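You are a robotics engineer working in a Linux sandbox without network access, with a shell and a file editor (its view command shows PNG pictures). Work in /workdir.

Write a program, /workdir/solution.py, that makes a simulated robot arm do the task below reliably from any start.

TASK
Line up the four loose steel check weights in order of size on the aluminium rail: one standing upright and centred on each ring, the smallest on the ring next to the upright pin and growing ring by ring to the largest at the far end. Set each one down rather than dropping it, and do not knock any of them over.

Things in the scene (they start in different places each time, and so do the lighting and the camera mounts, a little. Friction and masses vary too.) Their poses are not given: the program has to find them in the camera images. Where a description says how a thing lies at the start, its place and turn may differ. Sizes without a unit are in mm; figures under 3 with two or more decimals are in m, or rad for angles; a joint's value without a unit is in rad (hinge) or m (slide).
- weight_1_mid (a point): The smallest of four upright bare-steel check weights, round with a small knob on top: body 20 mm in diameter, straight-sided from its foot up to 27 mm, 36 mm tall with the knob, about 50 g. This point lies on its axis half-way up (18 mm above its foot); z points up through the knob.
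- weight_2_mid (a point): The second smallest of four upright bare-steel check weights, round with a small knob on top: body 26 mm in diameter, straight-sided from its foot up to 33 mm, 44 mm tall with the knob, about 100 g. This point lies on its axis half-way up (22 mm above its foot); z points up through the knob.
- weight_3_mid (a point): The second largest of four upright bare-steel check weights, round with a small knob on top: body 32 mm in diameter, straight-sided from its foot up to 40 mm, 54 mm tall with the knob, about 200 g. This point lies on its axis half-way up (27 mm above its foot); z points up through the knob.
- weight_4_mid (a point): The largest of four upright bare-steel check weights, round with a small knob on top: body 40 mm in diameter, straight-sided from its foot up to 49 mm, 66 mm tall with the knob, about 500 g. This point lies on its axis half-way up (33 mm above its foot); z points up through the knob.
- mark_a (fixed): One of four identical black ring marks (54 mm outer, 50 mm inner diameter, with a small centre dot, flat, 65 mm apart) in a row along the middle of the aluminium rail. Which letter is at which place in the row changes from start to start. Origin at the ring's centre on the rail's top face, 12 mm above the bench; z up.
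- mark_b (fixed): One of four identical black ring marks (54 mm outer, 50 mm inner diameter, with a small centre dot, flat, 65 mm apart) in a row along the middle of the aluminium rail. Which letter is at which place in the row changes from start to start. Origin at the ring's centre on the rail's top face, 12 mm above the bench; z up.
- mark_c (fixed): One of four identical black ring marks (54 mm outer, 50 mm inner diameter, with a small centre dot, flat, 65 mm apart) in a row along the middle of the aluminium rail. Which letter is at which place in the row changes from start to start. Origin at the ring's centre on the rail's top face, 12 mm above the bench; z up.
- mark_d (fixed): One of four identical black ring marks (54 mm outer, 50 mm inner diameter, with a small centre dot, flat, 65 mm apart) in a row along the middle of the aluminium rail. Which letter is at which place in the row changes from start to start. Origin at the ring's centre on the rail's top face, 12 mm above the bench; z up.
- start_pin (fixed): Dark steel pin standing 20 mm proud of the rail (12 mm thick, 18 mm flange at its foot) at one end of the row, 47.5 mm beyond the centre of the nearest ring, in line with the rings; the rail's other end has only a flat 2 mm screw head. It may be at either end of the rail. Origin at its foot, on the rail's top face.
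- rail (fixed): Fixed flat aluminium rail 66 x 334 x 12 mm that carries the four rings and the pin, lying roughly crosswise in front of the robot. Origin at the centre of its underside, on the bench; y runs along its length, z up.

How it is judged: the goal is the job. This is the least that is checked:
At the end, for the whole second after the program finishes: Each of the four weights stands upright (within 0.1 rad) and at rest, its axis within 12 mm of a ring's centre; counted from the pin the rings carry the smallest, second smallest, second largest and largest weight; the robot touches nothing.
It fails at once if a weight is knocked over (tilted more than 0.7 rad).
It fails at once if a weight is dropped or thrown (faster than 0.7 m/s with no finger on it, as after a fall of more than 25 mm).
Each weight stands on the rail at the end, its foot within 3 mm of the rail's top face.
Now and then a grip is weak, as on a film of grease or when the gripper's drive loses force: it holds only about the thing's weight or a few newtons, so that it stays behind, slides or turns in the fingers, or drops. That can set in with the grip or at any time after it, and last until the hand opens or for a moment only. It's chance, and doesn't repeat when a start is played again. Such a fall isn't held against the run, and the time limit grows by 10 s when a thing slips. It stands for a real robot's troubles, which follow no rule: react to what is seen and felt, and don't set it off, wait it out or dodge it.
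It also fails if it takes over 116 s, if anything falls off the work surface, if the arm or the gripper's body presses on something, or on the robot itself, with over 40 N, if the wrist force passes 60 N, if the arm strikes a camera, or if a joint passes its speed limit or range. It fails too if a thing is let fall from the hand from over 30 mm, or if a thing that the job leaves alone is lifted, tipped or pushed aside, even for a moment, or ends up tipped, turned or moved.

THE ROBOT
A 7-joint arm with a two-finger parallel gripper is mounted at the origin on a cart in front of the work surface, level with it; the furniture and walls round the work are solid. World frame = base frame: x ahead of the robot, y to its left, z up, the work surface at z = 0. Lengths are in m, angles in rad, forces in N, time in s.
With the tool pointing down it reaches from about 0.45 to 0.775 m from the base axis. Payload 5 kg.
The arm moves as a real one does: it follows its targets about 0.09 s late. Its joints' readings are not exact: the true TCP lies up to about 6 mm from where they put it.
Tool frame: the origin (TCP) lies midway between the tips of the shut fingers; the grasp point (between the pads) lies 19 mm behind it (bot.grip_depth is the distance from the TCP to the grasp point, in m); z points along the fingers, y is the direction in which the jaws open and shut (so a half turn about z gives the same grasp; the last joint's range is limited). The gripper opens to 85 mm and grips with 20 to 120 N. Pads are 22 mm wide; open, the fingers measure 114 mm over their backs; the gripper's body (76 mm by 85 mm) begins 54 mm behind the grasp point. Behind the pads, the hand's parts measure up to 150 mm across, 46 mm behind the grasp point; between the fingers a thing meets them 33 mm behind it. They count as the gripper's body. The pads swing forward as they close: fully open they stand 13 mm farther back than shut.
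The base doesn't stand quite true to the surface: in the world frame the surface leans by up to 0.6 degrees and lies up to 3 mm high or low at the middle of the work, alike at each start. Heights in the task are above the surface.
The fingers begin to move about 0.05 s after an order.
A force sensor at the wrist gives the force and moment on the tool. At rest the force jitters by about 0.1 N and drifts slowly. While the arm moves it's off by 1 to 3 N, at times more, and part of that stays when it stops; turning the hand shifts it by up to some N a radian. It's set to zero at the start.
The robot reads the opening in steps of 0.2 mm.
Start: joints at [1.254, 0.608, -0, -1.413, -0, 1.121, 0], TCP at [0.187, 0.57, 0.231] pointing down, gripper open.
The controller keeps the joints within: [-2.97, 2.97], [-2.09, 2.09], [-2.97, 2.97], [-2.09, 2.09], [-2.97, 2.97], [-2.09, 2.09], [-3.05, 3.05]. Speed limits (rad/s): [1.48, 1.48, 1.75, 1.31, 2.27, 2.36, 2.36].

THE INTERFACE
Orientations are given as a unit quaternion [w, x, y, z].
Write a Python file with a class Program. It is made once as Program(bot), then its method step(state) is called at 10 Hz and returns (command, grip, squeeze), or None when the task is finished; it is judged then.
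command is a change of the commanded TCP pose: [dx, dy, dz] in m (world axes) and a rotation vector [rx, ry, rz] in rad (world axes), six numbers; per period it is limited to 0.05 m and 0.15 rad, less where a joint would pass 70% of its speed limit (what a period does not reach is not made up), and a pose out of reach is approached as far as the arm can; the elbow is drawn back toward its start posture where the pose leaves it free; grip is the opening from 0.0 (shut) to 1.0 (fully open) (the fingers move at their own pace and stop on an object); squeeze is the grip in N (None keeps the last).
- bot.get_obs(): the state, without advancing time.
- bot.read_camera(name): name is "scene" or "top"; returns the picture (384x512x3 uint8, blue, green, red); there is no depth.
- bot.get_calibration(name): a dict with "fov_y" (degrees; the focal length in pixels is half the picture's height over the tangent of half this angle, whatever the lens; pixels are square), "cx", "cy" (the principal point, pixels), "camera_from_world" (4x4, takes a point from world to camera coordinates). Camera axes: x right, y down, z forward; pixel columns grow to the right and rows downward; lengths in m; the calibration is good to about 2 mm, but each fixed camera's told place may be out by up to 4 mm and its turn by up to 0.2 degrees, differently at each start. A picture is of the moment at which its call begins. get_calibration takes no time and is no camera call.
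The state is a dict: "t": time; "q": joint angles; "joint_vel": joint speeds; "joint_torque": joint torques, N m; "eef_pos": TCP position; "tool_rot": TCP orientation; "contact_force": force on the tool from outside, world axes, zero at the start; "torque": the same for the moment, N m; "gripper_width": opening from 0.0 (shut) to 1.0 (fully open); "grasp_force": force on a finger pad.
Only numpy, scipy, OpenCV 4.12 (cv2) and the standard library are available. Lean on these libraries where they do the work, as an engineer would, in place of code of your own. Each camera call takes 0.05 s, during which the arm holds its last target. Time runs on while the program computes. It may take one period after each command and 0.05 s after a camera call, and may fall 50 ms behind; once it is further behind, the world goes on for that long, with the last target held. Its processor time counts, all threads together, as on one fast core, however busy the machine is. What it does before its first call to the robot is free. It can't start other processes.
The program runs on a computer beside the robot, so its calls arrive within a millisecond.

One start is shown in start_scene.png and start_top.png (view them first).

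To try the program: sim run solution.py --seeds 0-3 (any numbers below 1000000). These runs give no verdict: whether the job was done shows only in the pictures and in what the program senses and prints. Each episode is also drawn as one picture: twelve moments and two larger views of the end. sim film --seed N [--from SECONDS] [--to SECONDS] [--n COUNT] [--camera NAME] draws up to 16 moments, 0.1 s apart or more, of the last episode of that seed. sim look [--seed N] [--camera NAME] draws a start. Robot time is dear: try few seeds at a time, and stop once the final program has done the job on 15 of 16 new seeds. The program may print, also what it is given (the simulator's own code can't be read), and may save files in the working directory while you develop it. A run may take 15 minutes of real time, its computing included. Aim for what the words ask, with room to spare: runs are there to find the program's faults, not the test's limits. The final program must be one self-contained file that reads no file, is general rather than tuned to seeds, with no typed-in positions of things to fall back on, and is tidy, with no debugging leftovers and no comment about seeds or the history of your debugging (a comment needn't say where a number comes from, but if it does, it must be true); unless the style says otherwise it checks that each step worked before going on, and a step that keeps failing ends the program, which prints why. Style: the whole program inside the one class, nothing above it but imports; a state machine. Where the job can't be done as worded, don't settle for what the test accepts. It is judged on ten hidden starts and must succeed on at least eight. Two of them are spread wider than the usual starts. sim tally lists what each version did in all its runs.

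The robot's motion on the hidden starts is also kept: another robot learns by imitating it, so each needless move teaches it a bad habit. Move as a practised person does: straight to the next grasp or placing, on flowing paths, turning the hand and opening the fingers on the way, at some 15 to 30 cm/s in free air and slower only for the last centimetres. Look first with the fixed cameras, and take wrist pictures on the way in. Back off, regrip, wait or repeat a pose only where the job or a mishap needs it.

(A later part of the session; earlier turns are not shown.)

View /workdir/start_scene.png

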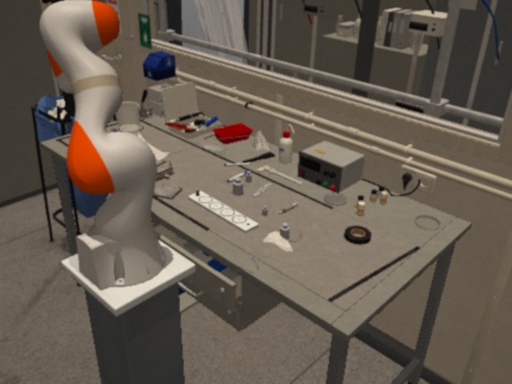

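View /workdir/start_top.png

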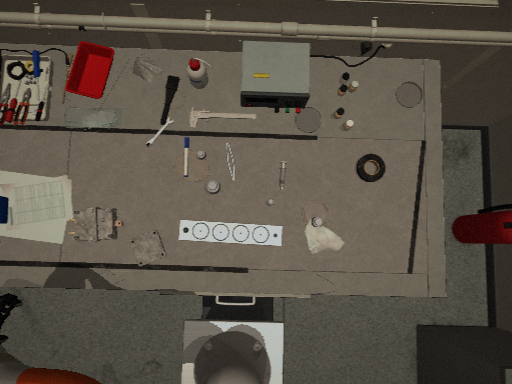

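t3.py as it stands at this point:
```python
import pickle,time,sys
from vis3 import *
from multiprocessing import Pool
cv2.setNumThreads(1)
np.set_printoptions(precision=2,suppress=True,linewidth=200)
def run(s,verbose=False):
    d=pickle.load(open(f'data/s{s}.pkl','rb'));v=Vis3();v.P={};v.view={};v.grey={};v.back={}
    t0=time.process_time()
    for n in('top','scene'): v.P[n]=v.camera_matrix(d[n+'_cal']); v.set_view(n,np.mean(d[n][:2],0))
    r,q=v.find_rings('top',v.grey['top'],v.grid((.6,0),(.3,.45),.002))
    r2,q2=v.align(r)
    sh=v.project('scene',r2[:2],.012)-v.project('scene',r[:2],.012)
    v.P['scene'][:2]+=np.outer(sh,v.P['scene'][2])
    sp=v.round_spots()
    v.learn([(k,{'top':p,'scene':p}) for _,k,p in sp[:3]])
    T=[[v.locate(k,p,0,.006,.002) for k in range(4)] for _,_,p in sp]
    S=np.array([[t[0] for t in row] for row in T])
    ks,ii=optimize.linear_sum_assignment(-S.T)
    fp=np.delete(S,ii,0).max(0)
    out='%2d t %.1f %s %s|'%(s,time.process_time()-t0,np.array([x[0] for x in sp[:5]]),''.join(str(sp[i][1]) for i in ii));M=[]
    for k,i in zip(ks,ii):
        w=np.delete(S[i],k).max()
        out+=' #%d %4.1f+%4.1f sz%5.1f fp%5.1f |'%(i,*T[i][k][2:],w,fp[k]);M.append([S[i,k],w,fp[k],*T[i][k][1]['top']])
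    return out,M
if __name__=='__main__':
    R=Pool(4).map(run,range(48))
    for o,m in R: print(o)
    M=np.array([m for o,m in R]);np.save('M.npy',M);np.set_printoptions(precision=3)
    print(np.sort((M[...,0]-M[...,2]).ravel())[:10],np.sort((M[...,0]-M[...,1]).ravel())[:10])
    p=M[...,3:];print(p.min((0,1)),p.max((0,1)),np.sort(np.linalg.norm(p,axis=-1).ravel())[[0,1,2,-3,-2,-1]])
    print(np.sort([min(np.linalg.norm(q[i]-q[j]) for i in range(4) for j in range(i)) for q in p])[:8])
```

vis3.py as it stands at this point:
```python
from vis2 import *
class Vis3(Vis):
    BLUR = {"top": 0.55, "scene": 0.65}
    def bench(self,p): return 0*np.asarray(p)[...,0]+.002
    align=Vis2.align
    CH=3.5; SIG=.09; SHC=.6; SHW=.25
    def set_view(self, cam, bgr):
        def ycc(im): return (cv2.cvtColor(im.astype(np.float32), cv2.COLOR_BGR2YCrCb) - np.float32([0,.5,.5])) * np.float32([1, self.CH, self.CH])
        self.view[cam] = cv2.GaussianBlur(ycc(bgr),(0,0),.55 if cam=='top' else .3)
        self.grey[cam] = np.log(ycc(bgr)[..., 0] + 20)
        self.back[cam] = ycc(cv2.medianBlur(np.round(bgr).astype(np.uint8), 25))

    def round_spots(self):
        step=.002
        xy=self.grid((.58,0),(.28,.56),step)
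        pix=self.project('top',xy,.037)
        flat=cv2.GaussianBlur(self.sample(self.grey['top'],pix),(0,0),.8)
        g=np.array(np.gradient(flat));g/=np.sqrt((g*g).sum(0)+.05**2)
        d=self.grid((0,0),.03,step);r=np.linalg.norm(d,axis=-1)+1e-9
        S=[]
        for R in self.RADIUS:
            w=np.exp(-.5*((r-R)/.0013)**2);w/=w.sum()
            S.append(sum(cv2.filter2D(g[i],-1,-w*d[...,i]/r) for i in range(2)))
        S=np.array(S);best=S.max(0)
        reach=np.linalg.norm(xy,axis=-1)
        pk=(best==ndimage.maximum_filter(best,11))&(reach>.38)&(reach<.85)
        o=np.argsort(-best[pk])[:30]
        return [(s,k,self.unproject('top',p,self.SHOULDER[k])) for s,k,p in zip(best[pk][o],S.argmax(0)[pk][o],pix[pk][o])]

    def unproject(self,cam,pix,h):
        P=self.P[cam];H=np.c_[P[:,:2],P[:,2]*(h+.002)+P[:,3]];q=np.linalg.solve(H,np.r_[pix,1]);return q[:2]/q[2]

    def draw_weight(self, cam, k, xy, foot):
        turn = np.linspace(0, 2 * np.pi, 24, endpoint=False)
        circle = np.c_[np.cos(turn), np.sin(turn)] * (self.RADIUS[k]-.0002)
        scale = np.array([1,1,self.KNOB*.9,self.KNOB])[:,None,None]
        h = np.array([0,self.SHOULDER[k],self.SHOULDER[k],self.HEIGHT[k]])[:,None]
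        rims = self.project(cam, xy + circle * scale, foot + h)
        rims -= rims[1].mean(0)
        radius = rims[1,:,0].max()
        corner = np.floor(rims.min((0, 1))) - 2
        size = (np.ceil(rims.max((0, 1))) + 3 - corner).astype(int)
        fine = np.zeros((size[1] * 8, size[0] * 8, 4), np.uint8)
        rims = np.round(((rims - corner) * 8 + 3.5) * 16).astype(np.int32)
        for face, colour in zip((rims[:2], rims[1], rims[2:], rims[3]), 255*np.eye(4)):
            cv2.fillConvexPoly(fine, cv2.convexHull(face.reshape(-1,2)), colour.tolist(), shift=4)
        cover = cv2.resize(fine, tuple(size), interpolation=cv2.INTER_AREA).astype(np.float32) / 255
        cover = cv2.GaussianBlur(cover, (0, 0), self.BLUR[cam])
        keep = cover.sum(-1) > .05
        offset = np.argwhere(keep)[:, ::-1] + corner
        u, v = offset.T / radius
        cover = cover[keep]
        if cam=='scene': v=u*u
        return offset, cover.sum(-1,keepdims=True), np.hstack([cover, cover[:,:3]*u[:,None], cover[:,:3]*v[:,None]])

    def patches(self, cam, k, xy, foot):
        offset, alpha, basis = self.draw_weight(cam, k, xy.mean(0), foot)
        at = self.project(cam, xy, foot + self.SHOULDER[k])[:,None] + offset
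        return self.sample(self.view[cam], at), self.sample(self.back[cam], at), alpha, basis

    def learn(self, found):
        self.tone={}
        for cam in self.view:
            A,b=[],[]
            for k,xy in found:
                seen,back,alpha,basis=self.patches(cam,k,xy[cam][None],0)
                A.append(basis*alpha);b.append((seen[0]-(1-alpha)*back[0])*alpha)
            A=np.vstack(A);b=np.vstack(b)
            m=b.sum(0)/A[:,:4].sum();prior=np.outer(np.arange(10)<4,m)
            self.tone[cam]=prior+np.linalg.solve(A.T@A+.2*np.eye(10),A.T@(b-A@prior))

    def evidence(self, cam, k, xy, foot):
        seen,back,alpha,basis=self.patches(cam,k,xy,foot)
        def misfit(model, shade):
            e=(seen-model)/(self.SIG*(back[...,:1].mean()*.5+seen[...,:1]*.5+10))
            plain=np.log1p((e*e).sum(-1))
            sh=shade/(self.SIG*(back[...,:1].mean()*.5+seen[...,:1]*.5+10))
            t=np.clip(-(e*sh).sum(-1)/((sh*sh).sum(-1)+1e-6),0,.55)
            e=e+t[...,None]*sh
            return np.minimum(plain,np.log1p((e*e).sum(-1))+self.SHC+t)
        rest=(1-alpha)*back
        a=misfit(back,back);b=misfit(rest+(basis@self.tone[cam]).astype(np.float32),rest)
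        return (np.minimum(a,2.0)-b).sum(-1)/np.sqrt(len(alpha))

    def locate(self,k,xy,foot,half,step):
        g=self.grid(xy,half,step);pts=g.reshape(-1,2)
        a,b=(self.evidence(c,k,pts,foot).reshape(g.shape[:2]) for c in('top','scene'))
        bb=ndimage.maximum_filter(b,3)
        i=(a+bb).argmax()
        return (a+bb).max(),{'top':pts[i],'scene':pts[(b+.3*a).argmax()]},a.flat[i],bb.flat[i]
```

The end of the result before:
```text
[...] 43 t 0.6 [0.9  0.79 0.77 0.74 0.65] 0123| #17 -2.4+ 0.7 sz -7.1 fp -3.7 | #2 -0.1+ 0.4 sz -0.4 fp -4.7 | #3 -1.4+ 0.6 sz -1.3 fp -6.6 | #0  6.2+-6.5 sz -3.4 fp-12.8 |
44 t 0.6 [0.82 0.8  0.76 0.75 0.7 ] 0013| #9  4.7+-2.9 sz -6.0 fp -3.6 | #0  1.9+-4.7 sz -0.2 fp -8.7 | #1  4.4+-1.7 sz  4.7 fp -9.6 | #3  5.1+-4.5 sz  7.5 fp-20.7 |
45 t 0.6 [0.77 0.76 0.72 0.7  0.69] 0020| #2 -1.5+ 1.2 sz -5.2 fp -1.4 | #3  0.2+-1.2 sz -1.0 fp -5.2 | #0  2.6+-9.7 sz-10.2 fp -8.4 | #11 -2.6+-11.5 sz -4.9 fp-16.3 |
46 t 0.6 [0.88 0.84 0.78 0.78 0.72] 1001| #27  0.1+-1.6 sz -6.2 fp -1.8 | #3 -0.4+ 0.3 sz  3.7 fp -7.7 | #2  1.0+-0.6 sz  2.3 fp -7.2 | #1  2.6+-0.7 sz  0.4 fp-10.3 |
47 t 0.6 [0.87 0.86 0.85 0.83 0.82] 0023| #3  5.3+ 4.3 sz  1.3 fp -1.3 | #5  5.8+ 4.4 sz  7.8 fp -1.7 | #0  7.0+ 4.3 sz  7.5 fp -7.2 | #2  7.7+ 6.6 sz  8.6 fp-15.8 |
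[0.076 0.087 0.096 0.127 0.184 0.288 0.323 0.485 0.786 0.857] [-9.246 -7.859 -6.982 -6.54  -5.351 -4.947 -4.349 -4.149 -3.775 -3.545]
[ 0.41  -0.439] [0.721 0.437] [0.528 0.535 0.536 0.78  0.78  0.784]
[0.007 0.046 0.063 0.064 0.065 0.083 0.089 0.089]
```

```bash
cd /workdir; cat >> vis3.py <<'E'

    def round_spots(self, like, count):
        step=.002
        xy=self.grid((.58,0),(.28,.56),step)
        pix=self.project('top',xy,.037)
        flat=cv2.GaussianBlur(self.sample(self.grey['top'],pix),(0,0),.8)
        like=self.sample(like.astype(np.float32),pix)
        g=np.array(np.gradient(flat));g/=np.sqrt((g*g).sum(0)+.05**2)
        d=self.grid((0,0),.036,step);r=np.linalg.norm(d,axis=-1)+1e-9
        S=[]
        for R in self.RADIUS:
            w=np.exp(-.5*((r-R)/.0013)**2);w/=w.sum()
            disc=r<R-.001;around=(r>R+.003)&(r<R+.014)
            S.append(sum(cv2.filter2D(g[i],-1,-w*d[...,i]/r) for i in range(2))+cv2.filter2D(like,-1,disc/disc.sum()-2*around/around.sum()))
        S=np.array(S);best=S.max(0)
        reach=np.linalg.norm(xy,axis=-1)
        pk=(best==ndimage.maximum_filter(best,15))&(reach>.38)&(reach<.85)
        o=np.argsort(-best[pk])[:count]
        return [(s,k,self.unproject('top',p,self.SHOULDER[k])) for s,k,p in zip(best[pk][o],S.argmax(0)[pk][o],pix[pk][o])]
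    def bright(self):
        y=self.view['top'][...,0]
        return np.clip((y/(cv2.medianBlur(y.astype(np.uint8),61)+.5)-1.04)/.12,0,1)
    def steel(self):
        t=self.tone['top'][3]
        e=(self.view['top']-t)/(t[0]*np.array([.2,.1,.1]))
        return np.exp(-.5*(e*e).sum(-1))
E
python3 - <<'E'
s=open('/workdir/t3.py').read()
s=s.replace("""    sp=v.round_spots()
    v.learn([(k,{'top':p,'scene':p}) for _,k,p in sp[:3]])
""","""    sp0=v.round_spots(v.bright(),6)
    v.learn([(k,{'top':p,'scene':p}) for _,k,p in sp0[:3]])
    F=[]
    for _,_,p in sp0[:3]:
        t=[v.locate(k,p,0,.006,.0015) for k in range(4)];k=np.argmax([x[0] for x in t]);F.append((k,t[k][1]))
    v.learn(F)
    sp=sp0+[x for x in v.round_spots(v.steel(),20) if min(np.linalg.norm(x[2]-y[2]) for y in sp0)>.02]
""")
open('/workdir/t3.py','w').write(s)
E
OMP_NUM_THREADS=1 python3 t3.py
```

```text
 0 t 0.7 [1.71 1.69 1.63 1.57 1.39] 0003| #3  5.0+ 5.1 sz -3.5 fp -2.6 | #0  4.0+ 8.6 sz 13.2 fp -6.1 | #2  3.7+10.5 sz 16.3 fp-11.0 | #1 13.5+16.2 sz 22.9 fp-19.6 |
 1 t 0.7 [1.6  1.51 1.4  1.3  1.29] 0003| #4  6.4+ 8.0 sz  2.0 fp -3.7 | #1  6.0+11.9 sz 17.0 fp -7.2 | #0  8.9+14.4 sz 19.4 fp-10.8 | #2 16.3+16.1 sz 22.2 fp-18.4 |
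 2 t 0.7 [1.76 1.67 1.64 1.25 1.24] 0123| #0  5.6+ 6.9 sz  6.2 fp  2.5 | #2  7.6+ 9.3 sz 12.1 fp -6.9 | #1 11.4+13.4 sz 18.6 fp-12.0 | #12 -8.7+-10.0 sz -5.5 fp-20.4 |
 3 t 0.7 [1.73 1.63 1.55 1.38 1.34] 0020| #0  6.6+ 8.3 sz  7.5 fp  0.8 | #1  8.4+10.9 sz 14.3 fp -6.6 | #2  9.7+11.9 sz 15.5 fp-11.5 | #11 -12.1+-9.4 sz -3.9 fp-22.9 |
 4 t 0.6 [1.58 1.51 1.44 1.41 1.32] 0011| #2  7.9+ 8.9 sz  6.7 fp  4.7 | #0  8.0+10.7 sz 16.4 fp-11.6 | #1  9.9+12.5 sz 22.0 fp-19.7 | #15 -17.0+-11.7 sz -7.8 fp-29.4 |
 5 t 0.6 [1.75 1.72 1.28 1.26 1.23] 0113| #1  5.7+ 4.6 sz  3.4 fp  2.2 | #0  8.7+ 3.6 sz  7.0 fp -9.5 | #6  7.2+ 4.1 sz  7.8 fp-15.0 | #13  0.5+-21.6 sz-11.0 fp-24.4 |
 6 t 0.7 [1.69 1.69 1.59 1.37 1.31] 0003| #4  4.8+ 7.2 sz -0.9 fp -3.5 | #0  5.1+ 8.4 sz 15.2 fp -3.6 | #2  5.3+12.3 sz 19.8 fp -5.6 | #1 13.6+16.5 sz 19.4 fp-13.0 |
 7 t 0.7 [1.61 1.6  1.53 1.36 1.24] 0011| #1  1.9+ 2.0 sz -4.3 fp -1.9 | #0 -2.8+ 2.5 sz  1.9 fp -4.5 | #9 -4.6+-3.2 sz -0.8 fp -9.3 | #4 -6.0+ 0.3 sz  3.3 fp-17.0 |
 8 t 0.7 [1.72 1.7  1.62 1.39 1.36] 0003| #3  5.2+ 8.9 sz -2.1 fp -7.8 | #1  5.5+11.5 sz 12.9 fp-13.8 | #2 -1.4+12.3 sz 14.5 fp-19.0 | #0 15.3+21.6 sz 21.2 fp-27.9 |
 9 t 0.7 [1.75 1.6  1.58 1.35 1.33] 0013| #0  7.5+ 8.4 sz  4.3 fp  2.1 | #1  8.4+ 8.9 sz 18.3 fp-10.3 | #2  6.4+13.0 sz 23.2 fp-18.6 | #19  7.9+-34.7 sz-13.2 fp-30.1 |
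10 t 0.7 [1.7  1.67 1.39 1.33 1.27] 0013| #5  5.5+ 9.5 sz  2.3 fp -7.6 | #0  4.8+12.9 sz 17.7 fp-13.1 | #1 12.0+14.9 sz 21.8 fp-19.7 | #2 16.5+16.4 sz 23.7 fp-28.2 |
11 t 0.7 [1.83 1.7  1.53 1.46 1.29] 0013| #3  6.5+ 5.3 sz -3.5 fp -5.5 | #0 10.0+10.8 sz 15.5 fp -4.6 | #1 10.7+12.3 sz 17.3 fp -7.3 | #2 15.3+12.2 sz 16.9 fp-15.0 |
12 t 0.7 [1.81 1.74 1.72 1.37 1.35] 0123| #8  4.7+ 6.2 sz -1.8 fp -2.5 | #1  8.7+ 8.0 sz 11.0 fp -7.8 | #2 10.7+10.1 sz 11.6 fp-15.0 | #0 16.1+13.1 sz 12.4 fp-24.4 |
13 t 0.7 [1.85 1.79 1.76 1.55 1.36] 0023| #3  4.9+ 7.4 sz  0.4 fp -6.9 | #2  8.8+12.8 sz 14.5 fp-10.1 | #0 14.0+12.7 sz 16.9 fp-16.4 | #1 16.2+17.0 sz 16.8 fp-26.0 |
14 t 0.7 [1.79 1.72 1.67 1.48 1.37] 0013| #3  5.9+ 7.9 sz  0.5 fp -7.1 | #0  8.8+10.2 sz 15.4 fp -9.9 | #1 11.0+11.7 sz 18.1 fp-13.4 | #2 16.2+16.4 sz 22.3 fp-22.3 |
15 t 0.7 [1.74 1.7  1.63 1.33 1.31] 0023| #3  5.1+ 4.5 sz -3.6 fp -5.4 | #1  8.0+ 9.0 sz 10.9 fp -7.9 | #2  9.7+13.0 sz 13.9 fp-12.2 | #0 14.8+14.4 sz 14.6 fp-21.8 |
16 t 0.6 [1.72 1.61 1.53 1.46 1.3 ] 0003| #3 -1.0+ 6.7 sz -9.5 fp -7.2 | #0  3.7+ 9.8 sz 14.6 fp -9.8 | #1  2.4+ 7.0 sz 15.0 fp-12.3 | #2 13.6+17.0 sz 20.1 fp-18.4 |
17 t 0.6 [1.74 1.65 1.6  1.43 1.32] 0011| #2  5.4+ 9.4 sz  4.5 fp  2.6 | #0  6.9+10.7 sz 18.4 fp-11.3 | #1  8.6+13.2 sz 23.8 fp-16.9 | #10 -19.1+-8.5 sz -4.7 fp-28.4 |
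18 t 0.7 [1.73 1.71 1.62 1.51 1.37] 0013| #5  5.3+ 6.9 sz -3.0 fp -7.2 | #2  4.2+10.1 sz 14.7 fp-12.2 | #0 12.2+15.6 sz 20.8 fp-19.0 | #1 17.0+17.0 sz 24.0 fp-27.8 |
19 t 0.7 [1.68 1.62 1.6  1.37 1.34] 0022| #4  0.4+ 2.4 sz -8.6 fp -5.4 | #0  1.6+ 5.6 sz 12.7 fp -8.7 | #1  2.5+ 5.2 sz 14.5 fp-14.6 | #2  3.9+ 7.2 sz 21.4 fp-24.2 |
20 t 0.7 [1.84 1.75 1.72 1.66 1.47] 0023| #0  7.4+ 8.6 sz  1.5 fp -4.4 | #2  3.9+12.6 sz 16.7 fp -7.4 | #3  9.8+13.6 sz 21.0 fp-12.8 | #1 15.8+16.5 sz 24.7 fp-22.6 |
21 t 0.7 [1.64 1.54 1.53 1.34 1.28] 0010| #1  6.7+ 8.1 sz  6.8 fp  1.8 | #0  6.7+ 9.4 sz 16.8 fp -9.9 | #2  8.1+11.2 sz 20.7 fp-18.2 | #20 -15.8+-11.3 sz -5.7 fp-28.5 |
22 t 0.6 [1.78 1.74 1.72 1.49 1.26] 0023| #3  2.7+ 8.9 sz -3.1 fp -5.5 | #0  9.2+10.0 sz 12.9 fp -8.8 | #2 12.3+12.1 sz 15.2 fp-11.3 | #1 15.6+16.8 sz 17.2 fp-18.1 |
23 t 0.7 [1.77 1.69 1.66 1.44 1.34] 0012| #3  1.3+ 6.1 sz -7.3 fp -7.3 | #1  0.5+ 8.5 sz 17.6 fp-10.7 | #0  5.4+11.8 sz 24.9 fp-18.1 | #2  6.3+14.1 sz 27.5 fp-29.9 |
24 t 0.7 [1.6  1.56 1.53 1.35 1.23] 0003| #3  4.0+ 3.3 sz -6.9 fp -3.8 | #2  2.6+ 8.1 sz 13.6 fp -7.0 | #0 10.2+ 7.4 sz 12.8 fp-11.4 | #1 12.7+14.1 sz 16.6 fp-19.2 |
25 t 0.7 [1.8  1.71 1.57 1.37 1.31] 0011| #0  7.5+ 9.0 sz  8.7 fp  6.0 | #1 10.2+11.2 sz 16.1 fp -5.3 | #2 12.0+13.2 sz 20.7 fp-14.9 | #12 -0.8+-20.0 sz -3.5 fp-25.4 |
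26 t 0.7 [1.71 1.65 1.61 1.52 1.43] 0012| #7  2.4+ 6.2 sz -6.1 fp -4.4 | #1  2.8+ 4.9 sz 16.7 fp -7.7 | #3  7.2+ 7.0 sz 18.5 fp-12.3 | #2  9.4+ 7.1 sz 24.5 fp-22.5 |
27 t 0.7 [1.73 1.7  1.61 1.4  1.37] 0023| #19  2.4+ 4.0 sz -9.9 fp -6.6 | #1  9.2+10.3 sz 14.5 fp -8.9 | #2 11.1+14.5 sz 17.7 fp-11.9 | #0 17.1+16.1 sz 18.3 fp-22.0 |
28 t 0.7 [1.71 1.69 1.53 1.41 1.4 ] 0023| #4  2.5+ 6.5 sz -3.8 fp -4.0 | #1  1.4+ 6.9 sz 12.4 fp -7.6 | #2 11.6+11.3 sz 15.8 fp-13.4 | #0 14.3+14.8 sz 14.7 fp-21.2 |
29 t 0.7 [1.8  1.76 1.75 1.56 1.34] 0123| #3  6.1+ 9.3 sz -0.8 fp -6.9 | #1  9.9+12.0 sz 15.0 fp-12.1 | #0 14.1+16.1 sz 19.4 fp-15.0 | #2 15.8+21.2 sz 23.7 fp-24.5 |
30 t 0.7 [1.84 1.75 1.72 1.64 1.35] 0013| #3  4.6+ 4.5 sz -1.3 fp -0.2 | #0  2.4+ 9.1 sz 12.7 fp -1.1 | #1  6.5+ 9.0 sz 15.9 fp -3.1 | #2 12.2+11.4 sz 17.8 fp -8.9 |
31 t 0.7 [1.66 1.58 1.56 1.54 1.49] 0021| #1  4.9+ 4.1 sz -3.4 fp -3.7 | #0  1.9+ 6.1 sz  8.1 fp -6.0 | #2  8.1+ 7.0 sz  8.4 fp -7.7 | #3  2.9+ 6.4 sz  5.7 fp-15.9 |
32 t 0.7 [1.62 1.58 1.48 1.3  1.29] 0011| #0  6.2+ 4.5 sz  2.3 fp  1.8 | #1  4.0+ 4.9 sz 12.2 fp -5.1 | #2  7.9+ 6.0 sz 18.3 fp-11.9 | #17 -1.9+-20.5 sz -5.5 fp-23.1 |
33 t 0.7 [1.58 1.52 1.39 1.31 1.31] 0011| #2  6.1+ 5.8 sz  5.3 fp  1.5 | #0  6.3+ 7.2 sz 14.4 fp -4.8 | #1  8.5+ 8.7 sz 18.5 fp-10.4 | #18 -4.1+-12.0 sz -6.1 fp-16.4 |
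34 t 0.7 [1.7  1.69 1.61 1.32 1.29] 0011| #0  6.4+ 6.5 sz  1.4 fp  3.0 | #1  4.9+ 8.7 sz 16.2 fp -8.7 | #2  9.7+ 8.9 sz 20.3 fp-15.5 | #13 -18.8+-9.4 sz -2.8 fp-28.3 |
35 t 0.7 [1.75 1.57 1.36 1.35 1.2 ] 0002| #10  0.9+ 4.9 sz -7.3 fp -5.6 | #1  0.5+ 8.9 sz 15.5 fp -9.9 | #0  5.8+ 9.6 sz 21.3 fp-15.2 | #2  5.3+12.6 sz 23.4 fp-23.6 |
36 t 0.7 [1.59 1.59 1.49 1.39 1.28] 0003| #3  1.9+ 8.3 sz -6.8 fp -6.6 | #0  4.0+11.6 sz 17.4 fp -8.3 | #1  6.3+10.2 sz 19.2 fp-10.8 | #2 13.3+18.5 sz 23.1 fp-21.5 |
37 t 0.7 [1.52 1.49 1.41 1.41 1.38] 0013| #3  2.7+ 6.1 sz  4.4 fp -1.1 | #1  5.7+ 8.0 sz 11.5 fp -2.9 | #0  9.3+11.8 sz 18.3 fp -5.8 | #12 -3.9+-4.0 sz -0.2 fp-13.8 |
38 t 0.7 [1.74 1.57 1.5  1.34 1.3 ] 0013| #5  4.9+ 5.2 sz -2.4 fp -2.0 | #0  6.2+ 8.6 sz 12.4 fp -4.7 | #2 10.7+11.7 sz 15.0 fp -7.8 | #1 13.5+16.0 sz 17.5 fp-16.2 |
39 t 0.7 [1.87 1.75 1.68 1.59 1.42] 0013| #4  6.0+ 8.4 sz -1.0 fp -7.4 | #0 11.0+10.1 sz 13.9 fp-10.7 | #1 12.1+15.8 sz 20.6 fp-15.2 | #2 16.4+16.0 sz 18.1 fp-22.7 |
40 t 0.7 [1.71 1.51 1.45 1.43 1.41] 0003| #18  1.9+ 4.9 sz -2.7 fp  0.1 | #3 -0.4+ 6.9 sz  8.4 fp -0.9 | #0  1.0+ 5.0 sz  7.9 fp -5.4 | #2  9.1+13.0 sz 16.1 fp-11.6 |
41 t 0.7 [1.71 1.62 1.62 1.58 1.44] 0023| #3  5.7+ 7.3 sz  0.6 fp -3.1 | #1  8.7+ 9.4 sz 10.8 fp -5.4 | #0 12.9+11.9 sz 16.5 fp-10.7 | #2 14.9+16.2 sz 14.6 fp-21.5 |
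42 t 0.7 [1.7  1.67 1.44 1.41 1.32] 0011| #0  4.9+ 7.3 sz -0.5 fp -5.9 | #2  5.5+ 8.8 sz 17.8 fp-13.0 | #1  8.6+ 8.4 sz 21.0 fp-21.6 | #10 -1.9+-23.9 sz -8.1 fp-33.3 |
43 t 0.7 [1.62 1.56 1.43 1.27 1.23] 0002| #7  1.7+ 3.1 sz -2.4 fp -4.2 | #1  7.1+10.7 sz 13.2 fp -7.0 | #19 -7.8+-2.8 sz -3.5 fp-11.2 | #0  4.8+ 9.4 sz 21.4 fp-18.9 |
44 t 0.7 [1.75 1.68 1.52 1.31 1.17] 0121| #0  7.0+ 7.2 sz  9.1 fp  4.3 | #1 10.8+ 8.2 sz 14.2 fp -5.5 | #2 12.8+11.8 sz 19.5 fp-15.5 | #8 -5.0+-11.0 sz -2.8 fp-22.8 |
45 t 0.7 [1.72 1.64 1.49 1.27 1.24] 0023| #0  7.7+ 9.8 sz 12.0 fp  6.3 | #1 10.6+11.0 sz 17.3 fp -5.1 | #2 11.5+13.3 sz 20.5 fp-12.7 | #9 -7.2+-7.1 sz -1.2 fp-21.9 |
46 t 0.7 [1.59 1.58 1.55 1.34 1.33] 0010| #1  6.5+ 9.0 sz  7.2 fp  5.4 | #0  7.2+10.8 sz 17.1 fp -8.6 | #2 12.3+14.7 sz 20.6 fp-20.7 | #10 -20.3+-8.6 sz -8.0 fp-31.8 |
47 t 0.7 [1.82 1.8  1.68 1.64 1.51] 0123| #2  7.7+ 6.2 sz  0.4 fp -5.9 | #3 10.2+ 9.5 sz 12.7 fp -9.7 | #1 13.1+11.8 sz 14.2 fp-14.7 | #0 17.1+18.9 sz 21.1 fp-22.3 |
[0.128 0.322 0.654 0.657 0.707 0.81  1.342 1.419 1.503 1.646] [-25.462 -22.924 -21.389 -20.856 -20.849 -17.767 -17.671 -17.302 -16.873 -13.591]
[ 0.398 -0.419] [0.721 0.427] [0.428 0.446 0.474 0.722 0.723 0.729]
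[0.055 0.064 0.065 0.065 0.07  0.076 0.078 0.081]
```

```bash
cd /workdir; cat > t4.py <<'E'
from t3 import *
rows=[]
for s in (0,3,16,35):
    d=pickle.load(open(f'data/s{s}.pkl','rb'));v=Vis3();v.P={};v.view={};v.grey={};v.back={}
    for n in('top','scene'): v.P[n]=v.camera_matrix(d[n+'_cal']); v.set_view(n,np.mean(d[n][:2],0))
    b=v.bright();sp=v.round_spots(b,6);T=[];U=[]
    for sc,k,p in sp:
        print(s,'%.2f'%sc,k,p)
        pix=v.project('top',v.grid(p,.03,.00025),v.SHOULDER[k])
        im=np.clip(v.sample(np.mean(d['top'],0).astype('f'),pix)*1.3,0,255).astype('uint8')
        cv2.circle(im,(120,120),int(v.RADIUS[k]/.00025),(0,0,255));T.append(im)
        U.append(np.clip(v.sample(b.astype('f'),pix)[...,None]*[255,255,255],0,255).astype('uint8'))
    rows+=[np.hstack(T)]+([np.hstack(U)] if s<4 else [])
cv2.imwrite('pics/z.png',np.vstack(rows))
E
python3 t4.py
```

View /workdir/pics/z.png

```text
0 1.71 0 [0.67 0.07]
0 1.69 3 [ 0.58 -0.32]
0 1.63 0 [0.66 0.24]
0 1.57 0 [ 0.69 -0.1 ]
0 1.39 0 [0.46 0.38]
0 1.31 0 [ 0.82 -0.04]
3 1.73 0 [0.56 0.18]
3 1.63 0 [ 0.65 -0.16]
3 1.55 2 [0.67 0.08]
3 1.38 0 [0.45 0.38]
3 1.34 0 [0.79 0.23]
3 1.26 0 [ 0.49 -0.35]
16 1.72 0 [0.6  0.01]
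16 1.61 0 [0.72 0.06]
16 1.53 3 [ 0.5 -0.2]
16 1.46 0 [0.6  0.28]
16 1.30 0 [0.79 0.23]
16 1.24 0 [0.72 0.29]
35 1.75 0 [0.53 0.07]
35 1.57 0 [0.56 0.29]
35 1.36 2 [ 0.49 -0.37]
35 1.35 0 [0.79 0.24]
35 1.20 0 [0.72 0.29]
35 1.19 0 [0.45 0.38]
```

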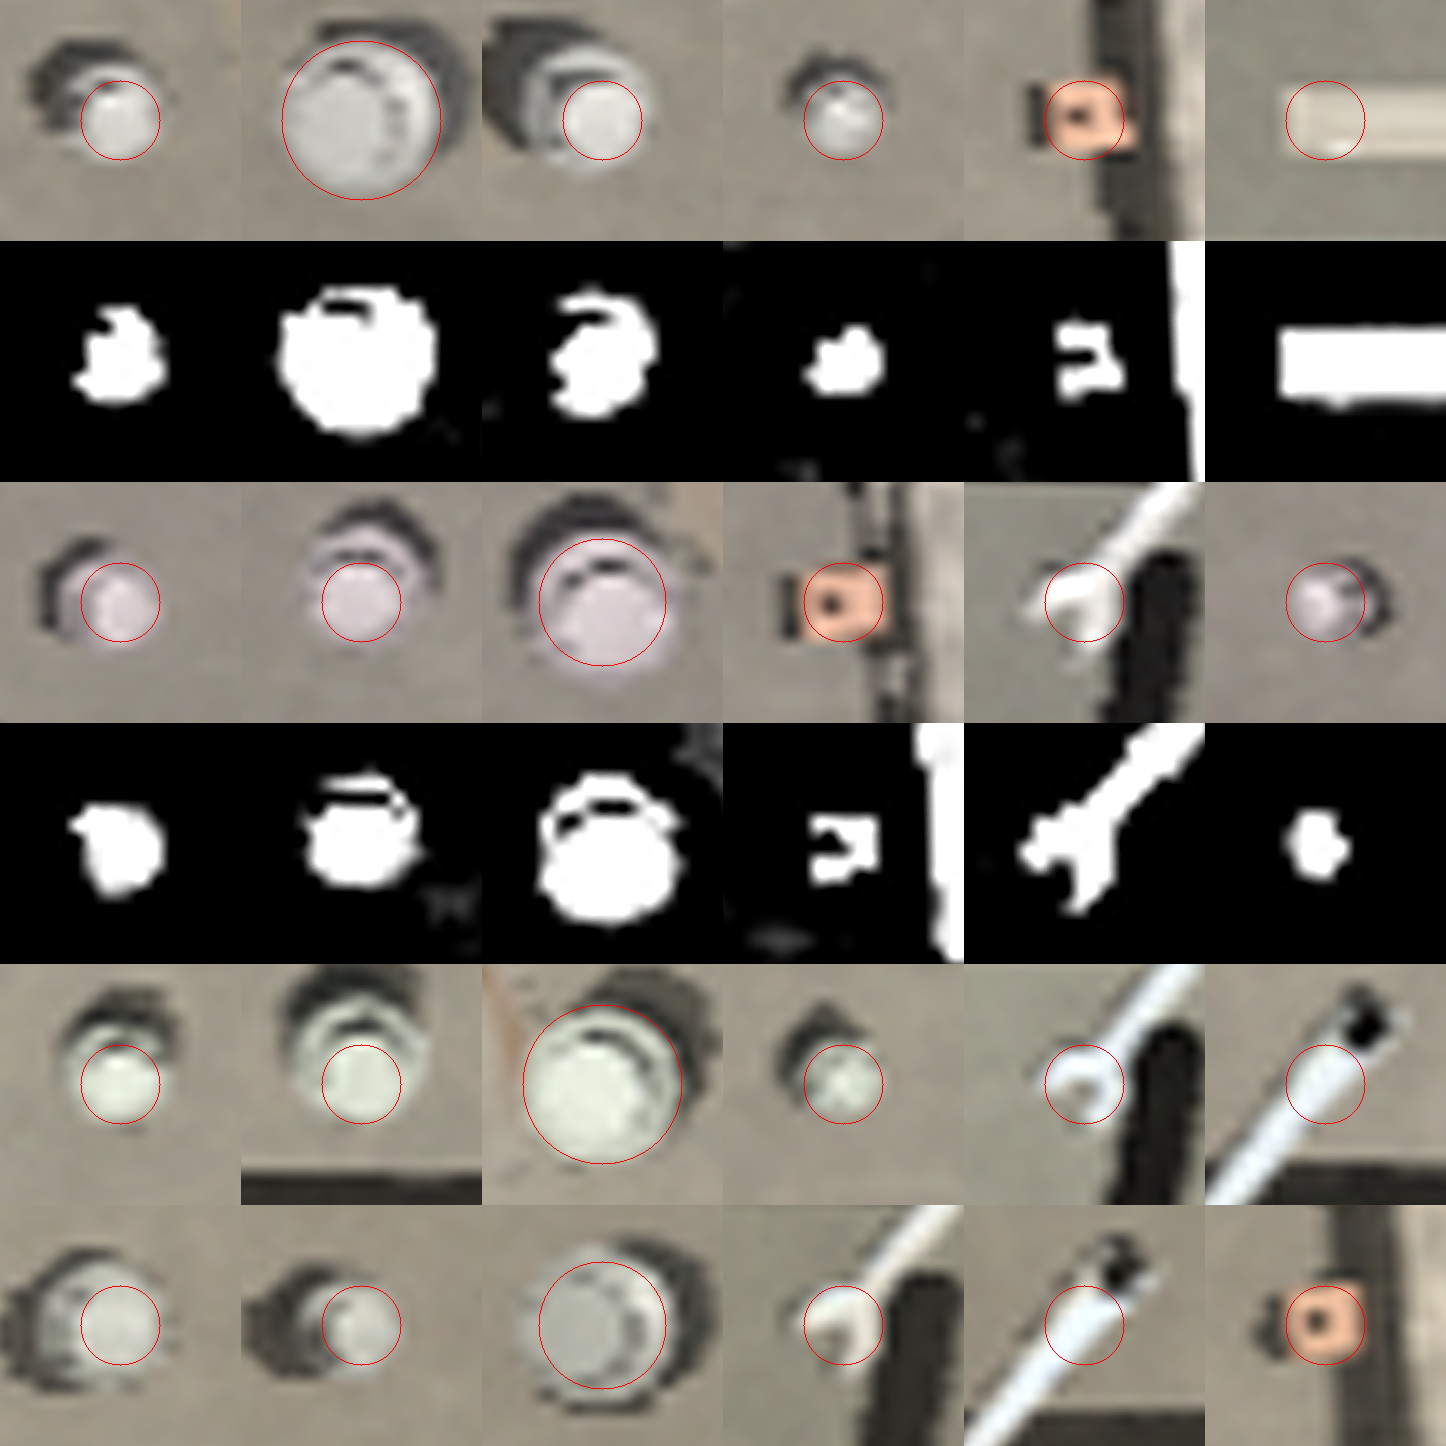

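```bash
cd /workdir; python3 - <<'E'
s=open('vis3.py').read()
s=s.replace("""        for R in self.RADIUS:
            w=np.exp(-.5*((r-R)/.0013)**2);w/=w.sum()
            disc=r<R-.001;around=(r>R+.003)&(r<R+.014)""","""        for R in (.0075,.010,.013,.018):
            w=np.exp(-.5*((r-R)/.0013)**2);w/=w.sum()
            disc=r<R-.001;around=(r>R+.005)&(r<R+.016)""").replace("-2*around/","-3*around/")
a=s.rindex("        return [(s,k,self.unproject")
b=s.index("\n",a)
s=s[:a]+"        self.last=best[pk][o]\n        return list(pix[pk][o])"+s[b:]
s=s.replace("/np.sqrt(len(alpha))","/(1000*self.RADIUS[k])")
open('vis3.py','w').write(s)
s=open('t3.py').read()
a=s.index("    sp0=v.round");b=s.index("    for k,i in zip(ks")
s=s[:a]+"""    sp0=v.round_spots(v.bright(),6);sc=v.last
    F=[]
    for px in sp0[:2]:
        t=[]
        for k in range(4):
            p=v.unproject('top',px,v.HEIGHT[k]);at={'top':p,'scene':p}
            for it in range(2):
                v.learn([(k,at)]);e,at,_,_=v.locate(k,at['top'],0,.004,.002)
            t.append((e*v.RADIUS[k]**.5,k,at))
        F.append(max(t)[1:])
    v.learn(F)
    sp=sp0+[x for x in v.round_spots(v.steel(),16) if min(np.linalg.norm(x-y) for y in sp0)>7]
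    T=[[v.locate(k,v.unproject('top',p,v.HEIGHT[k]),0,.006,.002) for k in range(4)] for p in sp]
    S=np.array([[t[0] for t in row] for row in T])
    ks,ii=optimize.linear_sum_assignment(-S.T)
    fp=np.delete(S,ii,0).max(0)
    out='%2d t %.1f %s %s|'%(s,time.process_time()-t0,sc[:5],''.join(str(f[0]) for f in F));M=[]
"""+s[b:]
open('t3.py','w').write(s)
E
OMP_NUM_THREADS=1 python3 t3.py
```

```text
 0 t 0.6 [1.86 1.79 1.76 1.71 1.36] 01| #0  5.5+ 5.2 sz  0.7 fp -4.3 | #1  6.0+ 7.0 sz  8.8 fp -5.1 | #3  8.2+ 7.6 sz 10.2 fp -8.1 | #2  7.3+11.3 sz 13.7 fp-17.6 |
 1 t 0.5 [1.79 1.74 1.62 1.39 1.33] 10| #1  5.0+ 7.3 sz  2.7 fp -4.3 | #0  5.8+11.0 sz 13.9 fp -6.2 | #2  6.0+10.9 sz 13.8 fp -9.4 | #3 10.8+10.9 sz 14.8 fp-16.2 |
 2 t 0.5 [1.76 1.7  1.66 1.48 1.31] 12| #3  2.4+ 4.1 sz -1.8 fp -4.4 | #0  4.4+ 4.9 sz 10.2 fp -8.2 | #2  5.6+ 6.0 sz 12.6 fp-13.4 | #1  5.8+ 8.5 sz 17.4 fp-19.5 |
 3 t 0.5 [1.8  1.77 1.68 1.66 1.32] 10| #1  4.2+ 7.8 sz -2.0 fp -7.2 | #0  6.3+ 7.4 sz  7.8 fp-10.5 | #2  6.2+ 9.6 sz 10.1 fp-15.7 | #3  8.1+10.3 sz  9.6 fp-20.6 |
 4 t 0.5 [1.79 1.61 1.6  1.48 1.42] 10| #1  5.8+ 8.6 sz  1.8 fp -7.3 | #0  6.2+ 8.3 sz 10.8 fp-11.1 | #2  7.5+ 9.2 sz 11.4 fp-15.0 | #3  6.7+10.3 sz 10.8 fp-22.2 |
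 5 t 0.5 [1.86 1.76 1.56 1.37 1.33] 12| #2  2.4+ 6.6 sz -2.3 fp -1.5 | #0  3.8+ 9.3 sz  8.5 fp -6.3 | #1  5.2+10.3 sz  8.3 fp-12.6 | #8  1.4+11.3 sz  9.9 fp-21.4 |
 6 t 0.5 [1.77 1.71 1.64 1.63 1.39] 10| #1  5.1+ 6.4 sz  2.4 fp -4.2 | #0  5.5+ 8.7 sz 10.5 fp -8.3 | #2  6.7+10.3 sz 13.0 fp-12.9 | #3  7.2+11.1 sz 10.8 fp-17.2 |
 7 t 0.5 [1.86 1.73 1.63 1.41 1.38] 10| #1  4.3+ 5.5 sz -1.4 fp -4.4 | #0  5.9+ 5.5 sz  7.5 fp -9.3 | #2  1.3+ 5.9 sz  5.0 fp-12.5 | #7  6.0+ 7.3 sz  6.0 fp-16.1 |
 8 t 0.5 [1.76 1.68 1.66 1.64 1.4 ] 13| #2  4.9+ 8.2 sz -1.4 fp -6.4 | #0  5.7+ 9.3 sz  9.7 fp-12.3 | #3  5.3+ 9.1 sz  9.5 fp-18.9 | #1 11.2+18.9 sz 18.1 fp-24.5 |
 9 t 0.5 [1.88 1.76 1.67 1.6  1.34] 10| #1  5.4+ 6.9 sz  0.2 fp -3.8 | #0  6.4+ 7.7 sz  9.7 fp -6.9 | #2  6.4+11.7 sz 13.4 fp-12.0 | #3  7.3+ 8.9 sz  9.7 fp-17.2 |
10 t 0.5 [1.89 1.76 1.69 1.52 1.41] 10| #1  4.7+ 9.0 sz  3.9 fp -6.4 | #0  7.6+11.8 sz 15.5 fp -9.5 | #2  5.7+11.6 sz 13.4 fp-12.3 | #3  4.6+11.3 sz 12.6 fp-17.7 |
11 t 0.5 [1.86 1.85 1.73 1.53 1.33] 10| #1  4.9+ 5.1 sz -1.7 fp -0.3 | #0  7.2+ 9.1 sz 13.0 fp -5.5 | #2  7.3+ 8.7 sz 11.9 fp-11.0 | #3  9.2+ 8.2 sz 11.2 fp-18.4 |
12 t 0.5 [1.76 1.76 1.64 1.31 1.29] 31| #6  2.2+ 6.0 sz -3.3 fp -2.2 | #1  4.8+ 6.6 sz  8.5 fp -6.4 | #2  4.0+ 8.0 sz  6.3 fp-11.0 | #0  8.9+ 8.6 sz  8.0 fp-19.4 |
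13 t 0.5 [1.76 1.76 1.75 1.68 1.36] 13| #3  4.2+ 6.3 sz -1.0 fp -6.3 | #0  7.0+11.0 sz 12.8 fp -9.8 | #2  9.3+ 9.9 sz 12.1 fp-14.6 | #1 10.8+13.1 sz 12.5 fp-22.0 |
14 t 0.5 [1.89 1.8  1.79 1.74 1.36] 03| #0  5.0+ 9.2 sz  0.9 fp -6.9 | #2  6.3+ 8.4 sz 12.8 fp -9.8 | #3  6.9+ 8.8 sz 14.0 fp-14.6 | #1 11.1+12.1 sz 16.7 fp-22.2 |
15 t 0.5 [1.77 1.73 1.72 1.64 1.34] 20| #1  3.5+ 2.9 sz -4.0 fp -4.8 | #2  4.4+ 3.8 sz 10.4 fp -8.3 | #3  5.5+ 5.1 sz 13.6 fp-13.8 | #0  9.9+ 5.0 sz 15.7 fp-19.6 |
16 t 0.5 [1.85 1.83 1.66 1.56 1.43] 01| #0  6.0+ 6.1 sz  1.3 fp -4.6 | #1  5.8+ 7.6 sz  9.3 fp -6.9 | #2  7.8+ 7.3 sz  9.3 fp-10.6 | #3  7.9+11.8 sz 12.6 fp-19.2 |
17 t 0.5 [1.78 1.77 1.72 1.68 1.38] 12| #2  3.7+ 6.7 sz  0.3 fp -4.8 | #0  4.2+10.2 sz 12.7 fp -8.5 | #1  8.1+ 9.5 sz 12.4 fp-13.7 | #3  8.1+11.4 sz 11.9 fp-18.4 |
18 t 0.5 [1.76 1.75 1.69 1.69 1.45] 32| #3  4.7+ 6.1 sz -2.2 fp -6.7 | #2  6.9+ 7.9 sz 10.1 fp -9.8 | #1  8.3+13.2 sz 16.1 fp-15.2 | #0 12.1+13.6 sz 17.6 fp-21.5 |
19 t 0.5 [1.75 1.73 1.71 1.61 1.3 ] 03| #0  3.2+ 4.1 sz -1.8 fp -2.4 | #2  4.2+ 5.5 sz  6.9 fp -5.2 | #3  4.7+ 7.2 sz  7.5 fp -9.4 | #1  8.3+12.2 sz 11.1 fp-15.5 |
20 t 0.5 [1.91 1.76 1.72 1.7  1.5 ] 03| #0  5.4+ 6.7 sz  3.1 fp -4.8 | #2  1.4+11.6 sz 12.2 fp -6.5 | #3  6.6+11.5 sz 15.0 fp-11.2 | #1  9.7+12.8 sz 17.0 fp-18.2 |
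21 t 0.5 [1.8  1.65 1.57 1.43 1.29] 12| #3  3.0+ 5.4 sz -0.3 fp -6.7 | #0  5.8+ 9.9 sz 11.9 fp -9.2 | #1  5.7+ 9.1 sz 11.0 fp-13.3 | #2  7.3+11.1 sz 12.0 fp-18.7 |
22 t 0.5 [1.81 1.8  1.76 1.66 1.4 ] 01| #0  4.9+ 7.0 sz  0.9 fp -4.1 | #1  6.4+ 7.9 sz  9.5 fp -7.5 | #2  6.4+ 8.2 sz  9.2 fp-13.0 | #3  8.3+10.3 sz 10.4 fp-18.4 |
23 t 0.5 [1.83 1.81 1.77 1.72 1.36] 01| #0  3.9+ 6.2 sz -0.9 fp -6.6 | #3  5.2+ 7.0 sz 12.2 fp-10.2 | #1  7.6+10.6 sz 19.8 fp-16.4 | #2  7.0+11.7 sz 16.7 fp-23.1 |
24 t 0.5 [1.77 1.72 1.65 1.52 1.34] 10| #1  4.5+ 5.0 sz -1.4 fp -5.5 | #0  6.6+ 6.3 sz  9.0 fp -9.2 | #2  6.7+ 6.4 sz  7.6 fp-14.3 | #3  7.2+ 8.2 sz  9.2 fp-17.2 |
25 t 0.5 [1.82 1.8  1.75 1.63 1.44] 00| #0  3.2+ 5.5 sz  0.1 fp -3.1 | #1  3.9+ 5.7 sz 13.9 fp -7.5 | #2  6.0+ 6.7 sz 13.1 fp-11.1 | #3  6.7+ 8.0 sz 14.5 fp-15.8 |
26 t 0.5 [1.87 1.72 1.68 1.67 1.56] 03| #0  3.9+ 7.9 sz  0.0 fp -7.0 | #3  3.9+10.7 sz 11.3 fp-10.2 | #4  7.3+ 9.5 sz 10.7 fp-15.4 | #1  9.4+11.8 sz 12.5 fp-23.8 |
27 t 0.5 [1.74 1.69 1.64 1.34 1.34] 13| #10  0.9+ 4.2 sz -8.8 fp -6.6 | #0  6.6+ 8.5 sz 11.4 fp-10.3 | #2  6.6+11.4 sz 13.3 fp-15.3 | #1 10.5+11.5 sz 12.6 fp-22.1 |
28 t 0.5 [1.9  1.86 1.67 1.55 1.36] 10| #1  4.8+ 4.8 sz  2.0 fp -3.2 | #0  5.8+ 5.3 sz  7.9 fp -6.6 | #3  5.8+ 6.2 sz  9.6 fp-11.1 | #2  4.9+ 6.2 sz  7.2 fp-15.1 |
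29 t 0.5 [1.91 1.8  1.79 1.77 1.45] 01| #0  4.3+ 8.0 sz  1.4 fp -6.5 | #1  6.3+ 9.6 sz 11.5 fp-11.0 | #2  5.9+12.3 sz 13.2 fp-16.1 | #3  6.8+15.1 sz 15.4 fp-23.3 |
30 t 0.5 [1.89 1.85 1.79 1.77 1.4 ] 01| #0  3.7+ 4.2 sz  1.1 fp -2.1 | #1  6.1+ 8.2 sz 11.2 fp -4.2 | #3  4.6+ 6.7 sz 10.1 fp -8.2 | #2  4.8+ 7.6 sz 10.0 fp-14.6 |
31 t 0.5 [1.87 1.86 1.61 1.55 1.38] 01| #0  4.0+ 4.3 sz -1.2 fp -6.0 | #1  4.6+ 6.5 sz  7.2 fp-10.4 | #3 -2.5+ 4.6 sz  2.1 fp-12.8 | #2  6.4+ 6.4 sz  4.1 fp-16.0 |
32 t 0.5 [1.72 1.66 1.61 1.5  1.39] 01| #0  2.1+ 5.0 sz -2.3 fp -4.9 | #1  5.1+ 4.4 sz  6.4 fp -6.8 | #2  3.0+ 5.1 sz  5.6 fp-10.8 | #3  3.6+ 7.4 sz  5.2 fp-19.6 |
33 t 0.5 [1.62 1.61 1.53 1.51 1.39] 12| #2  2.9+ 3.7 sz  0.5 fp -4.7 | #0  4.9+ 6.5 sz 10.1 fp -7.2 | #1  6.6+ 5.8 sz  8.6 fp-10.7 | #3  8.7+ 7.6 sz 11.2 fp-14.2 |
34 t 0.5 [1.89 1.72 1.71 1.64 1.32] 10| #1  3.7+ 6.1 sz  2.7 fp -2.5 | #0  6.8+ 8.9 sz 10.1 fp -5.5 | #2  5.7+ 7.9 sz  9.0 fp -8.6 | #3  7.8+ 9.1 sz  8.9 fp-13.2 |
35 t 0.5 [1.78 1.76 1.54 1.52 1.36] 21| #2  3.0+ 6.6 sz -1.4 fp -4.2 | #1  5.6+ 8.2 sz 11.0 fp -6.4 | #0  6.3+10.6 sz 12.0 fp-10.1 | #3  0.6+14.7 sz 14.4 fp-20.1 |
36 t 0.5 [1.82 1.65 1.62 1.54 1.34] 10| #1  6.1+ 7.2 sz  2.2 fp -5.9 | #0  6.7+11.4 sz 12.9 fp -9.5 | #2  9.2+ 7.9 sz 11.3 fp-14.0 | #3  8.9+14.1 sz 13.2 fp-21.8 |
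37 t 0.5 [1.82 1.59 1.52 1.37 1.33] 13| #5  2.8+ 8.3 sz -2.3 fp -3.2 | #0  6.8+ 7.0 sz 10.2 fp -5.0 | #2  7.2+ 8.2 sz 12.5 fp -9.1 | #1  9.4+14.2 sz 16.8 fp-18.4 |
38 t 0.5 [1.75 1.73 1.64 1.51 1.32] 10| #1  3.6+ 5.7 sz -0.0 fp -3.9 | #0  5.6+ 8.5 sz 10.6 fp -9.5 | #3  4.4+ 8.0 sz  9.4 fp-14.3 | #2  7.4+11.1 sz 10.8 fp-20.4 |
39 t 0.5 [1.91 1.9  1.8  1.65 1.53] 01| #0  5.3+ 7.5 sz  0.8 fp -5.0 | #1  6.5+ 8.3 sz 10.8 fp -8.8 | #2  5.9+12.1 sz 14.0 fp-13.0 | #3  4.5+10.7 sz 11.8 fp-19.5 |
40 t 0.5 [1.8  1.8  1.73 1.53 1.5 ] 10| #1  3.8+ 5.0 sz  0.5 fp -5.0 | #0  6.2+ 5.9 sz  9.3 fp -7.7 | #2  6.3+ 4.6 sz  7.5 fp-13.5 | #3  0.0+ 9.0 sz  8.8 fp-18.6 |
41 t 0.5 [1.78 1.77 1.69 1.54 1.38] 10| #1  4.8+ 6.1 sz  1.1 fp -2.6 | #0  6.1+ 7.8 sz  8.8 fp -4.4 | #3  7.3+ 9.2 sz 12.2 fp -7.8 | #2  8.9+11.1 sz 10.7 fp-16.4 |
42 t 0.5 [1.92 1.71 1.38 1.33 1.28] 13| #13 -1.4+-2.7 sz -6.5 fp -4.2 | #0  5.3+ 7.1 sz 10.0 fp -8.0 | #6  6.4+ 7.5 sz 11.1 fp-14.0 | #1 10.0+10.9 sz 12.3 fp-21.2 |
43 t 0.5 [1.67 1.58 1.56 1.37 1.32] 32| #2  3.7+ 6.3 sz -0.2 fp -6.7 | #7  3.2+ 1.7 sz  8.7 fp-10.0 | #1  7.1+11.1 sz 13.4 fp-15.2 | #0  9.6+14.2 sz 14.3 fp-20.8 |
44 t 0.5 [1.77 1.72 1.58 1.39 1.37] 12| #6  4.7+ 2.7 sz -0.9 fp -4.8 | #0  5.5+ 8.5 sz 11.7 fp -7.9 | #1  7.9+ 7.7 sz 11.4 fp-11.8 | #2  7.5+ 9.9 sz 12.2 fp-15.7 |
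45 t 0.5 [1.72 1.66 1.59 1.53 1.37] 12| #2  4.3+ 6.5 sz  0.7 fp -2.7 | #0  6.3+ 8.4 sz 12.2 fp -2.5 | #1  9.3+ 8.3 sz 14.4 fp -5.2 | #3  7.0+12.2 sz 15.4 fp-10.5 |
46 t 0.5 [1.8  1.66 1.61 1.55 1.29] 10| #1  5.6+ 5.4 sz  1.0 fp -6.5 | #0  6.1+ 7.9 sz 10.5 fp -9.2 | #2  6.9+ 8.9 sz 12.4 fp-14.7 | #3  7.8+12.4 sz 14.4 fp-19.4 |
47 t 0.5 [1.82 1.73 1.64 1.61 1.45] 30| #1  6.2+ 5.3 sz  0.6 fp -6.3 | #3  8.1+ 7.6 sz 10.2 fp-10.5 | #2  9.9+ 8.9 sz 10.8 fp-16.5 | #0 11.8+15.3 sz 16.2 fp-23.2 |
[ 0.186  9.717 10.055 10.325 10.398 10.478 10.919 11.213 11.223 11.676] [-4.343 -3.72  -3.04  -2.95  -2.178 -1.612 -1.025 -0.921 -0.773 -0.449]
[ 0.448 -0.42 ] [0.722 0.408] [0.53  0.531 0.534 0.723 0.723 0.724]
[0.055 0.062 0.063 0.064 0.076 0.079 0.081 0.083]
```

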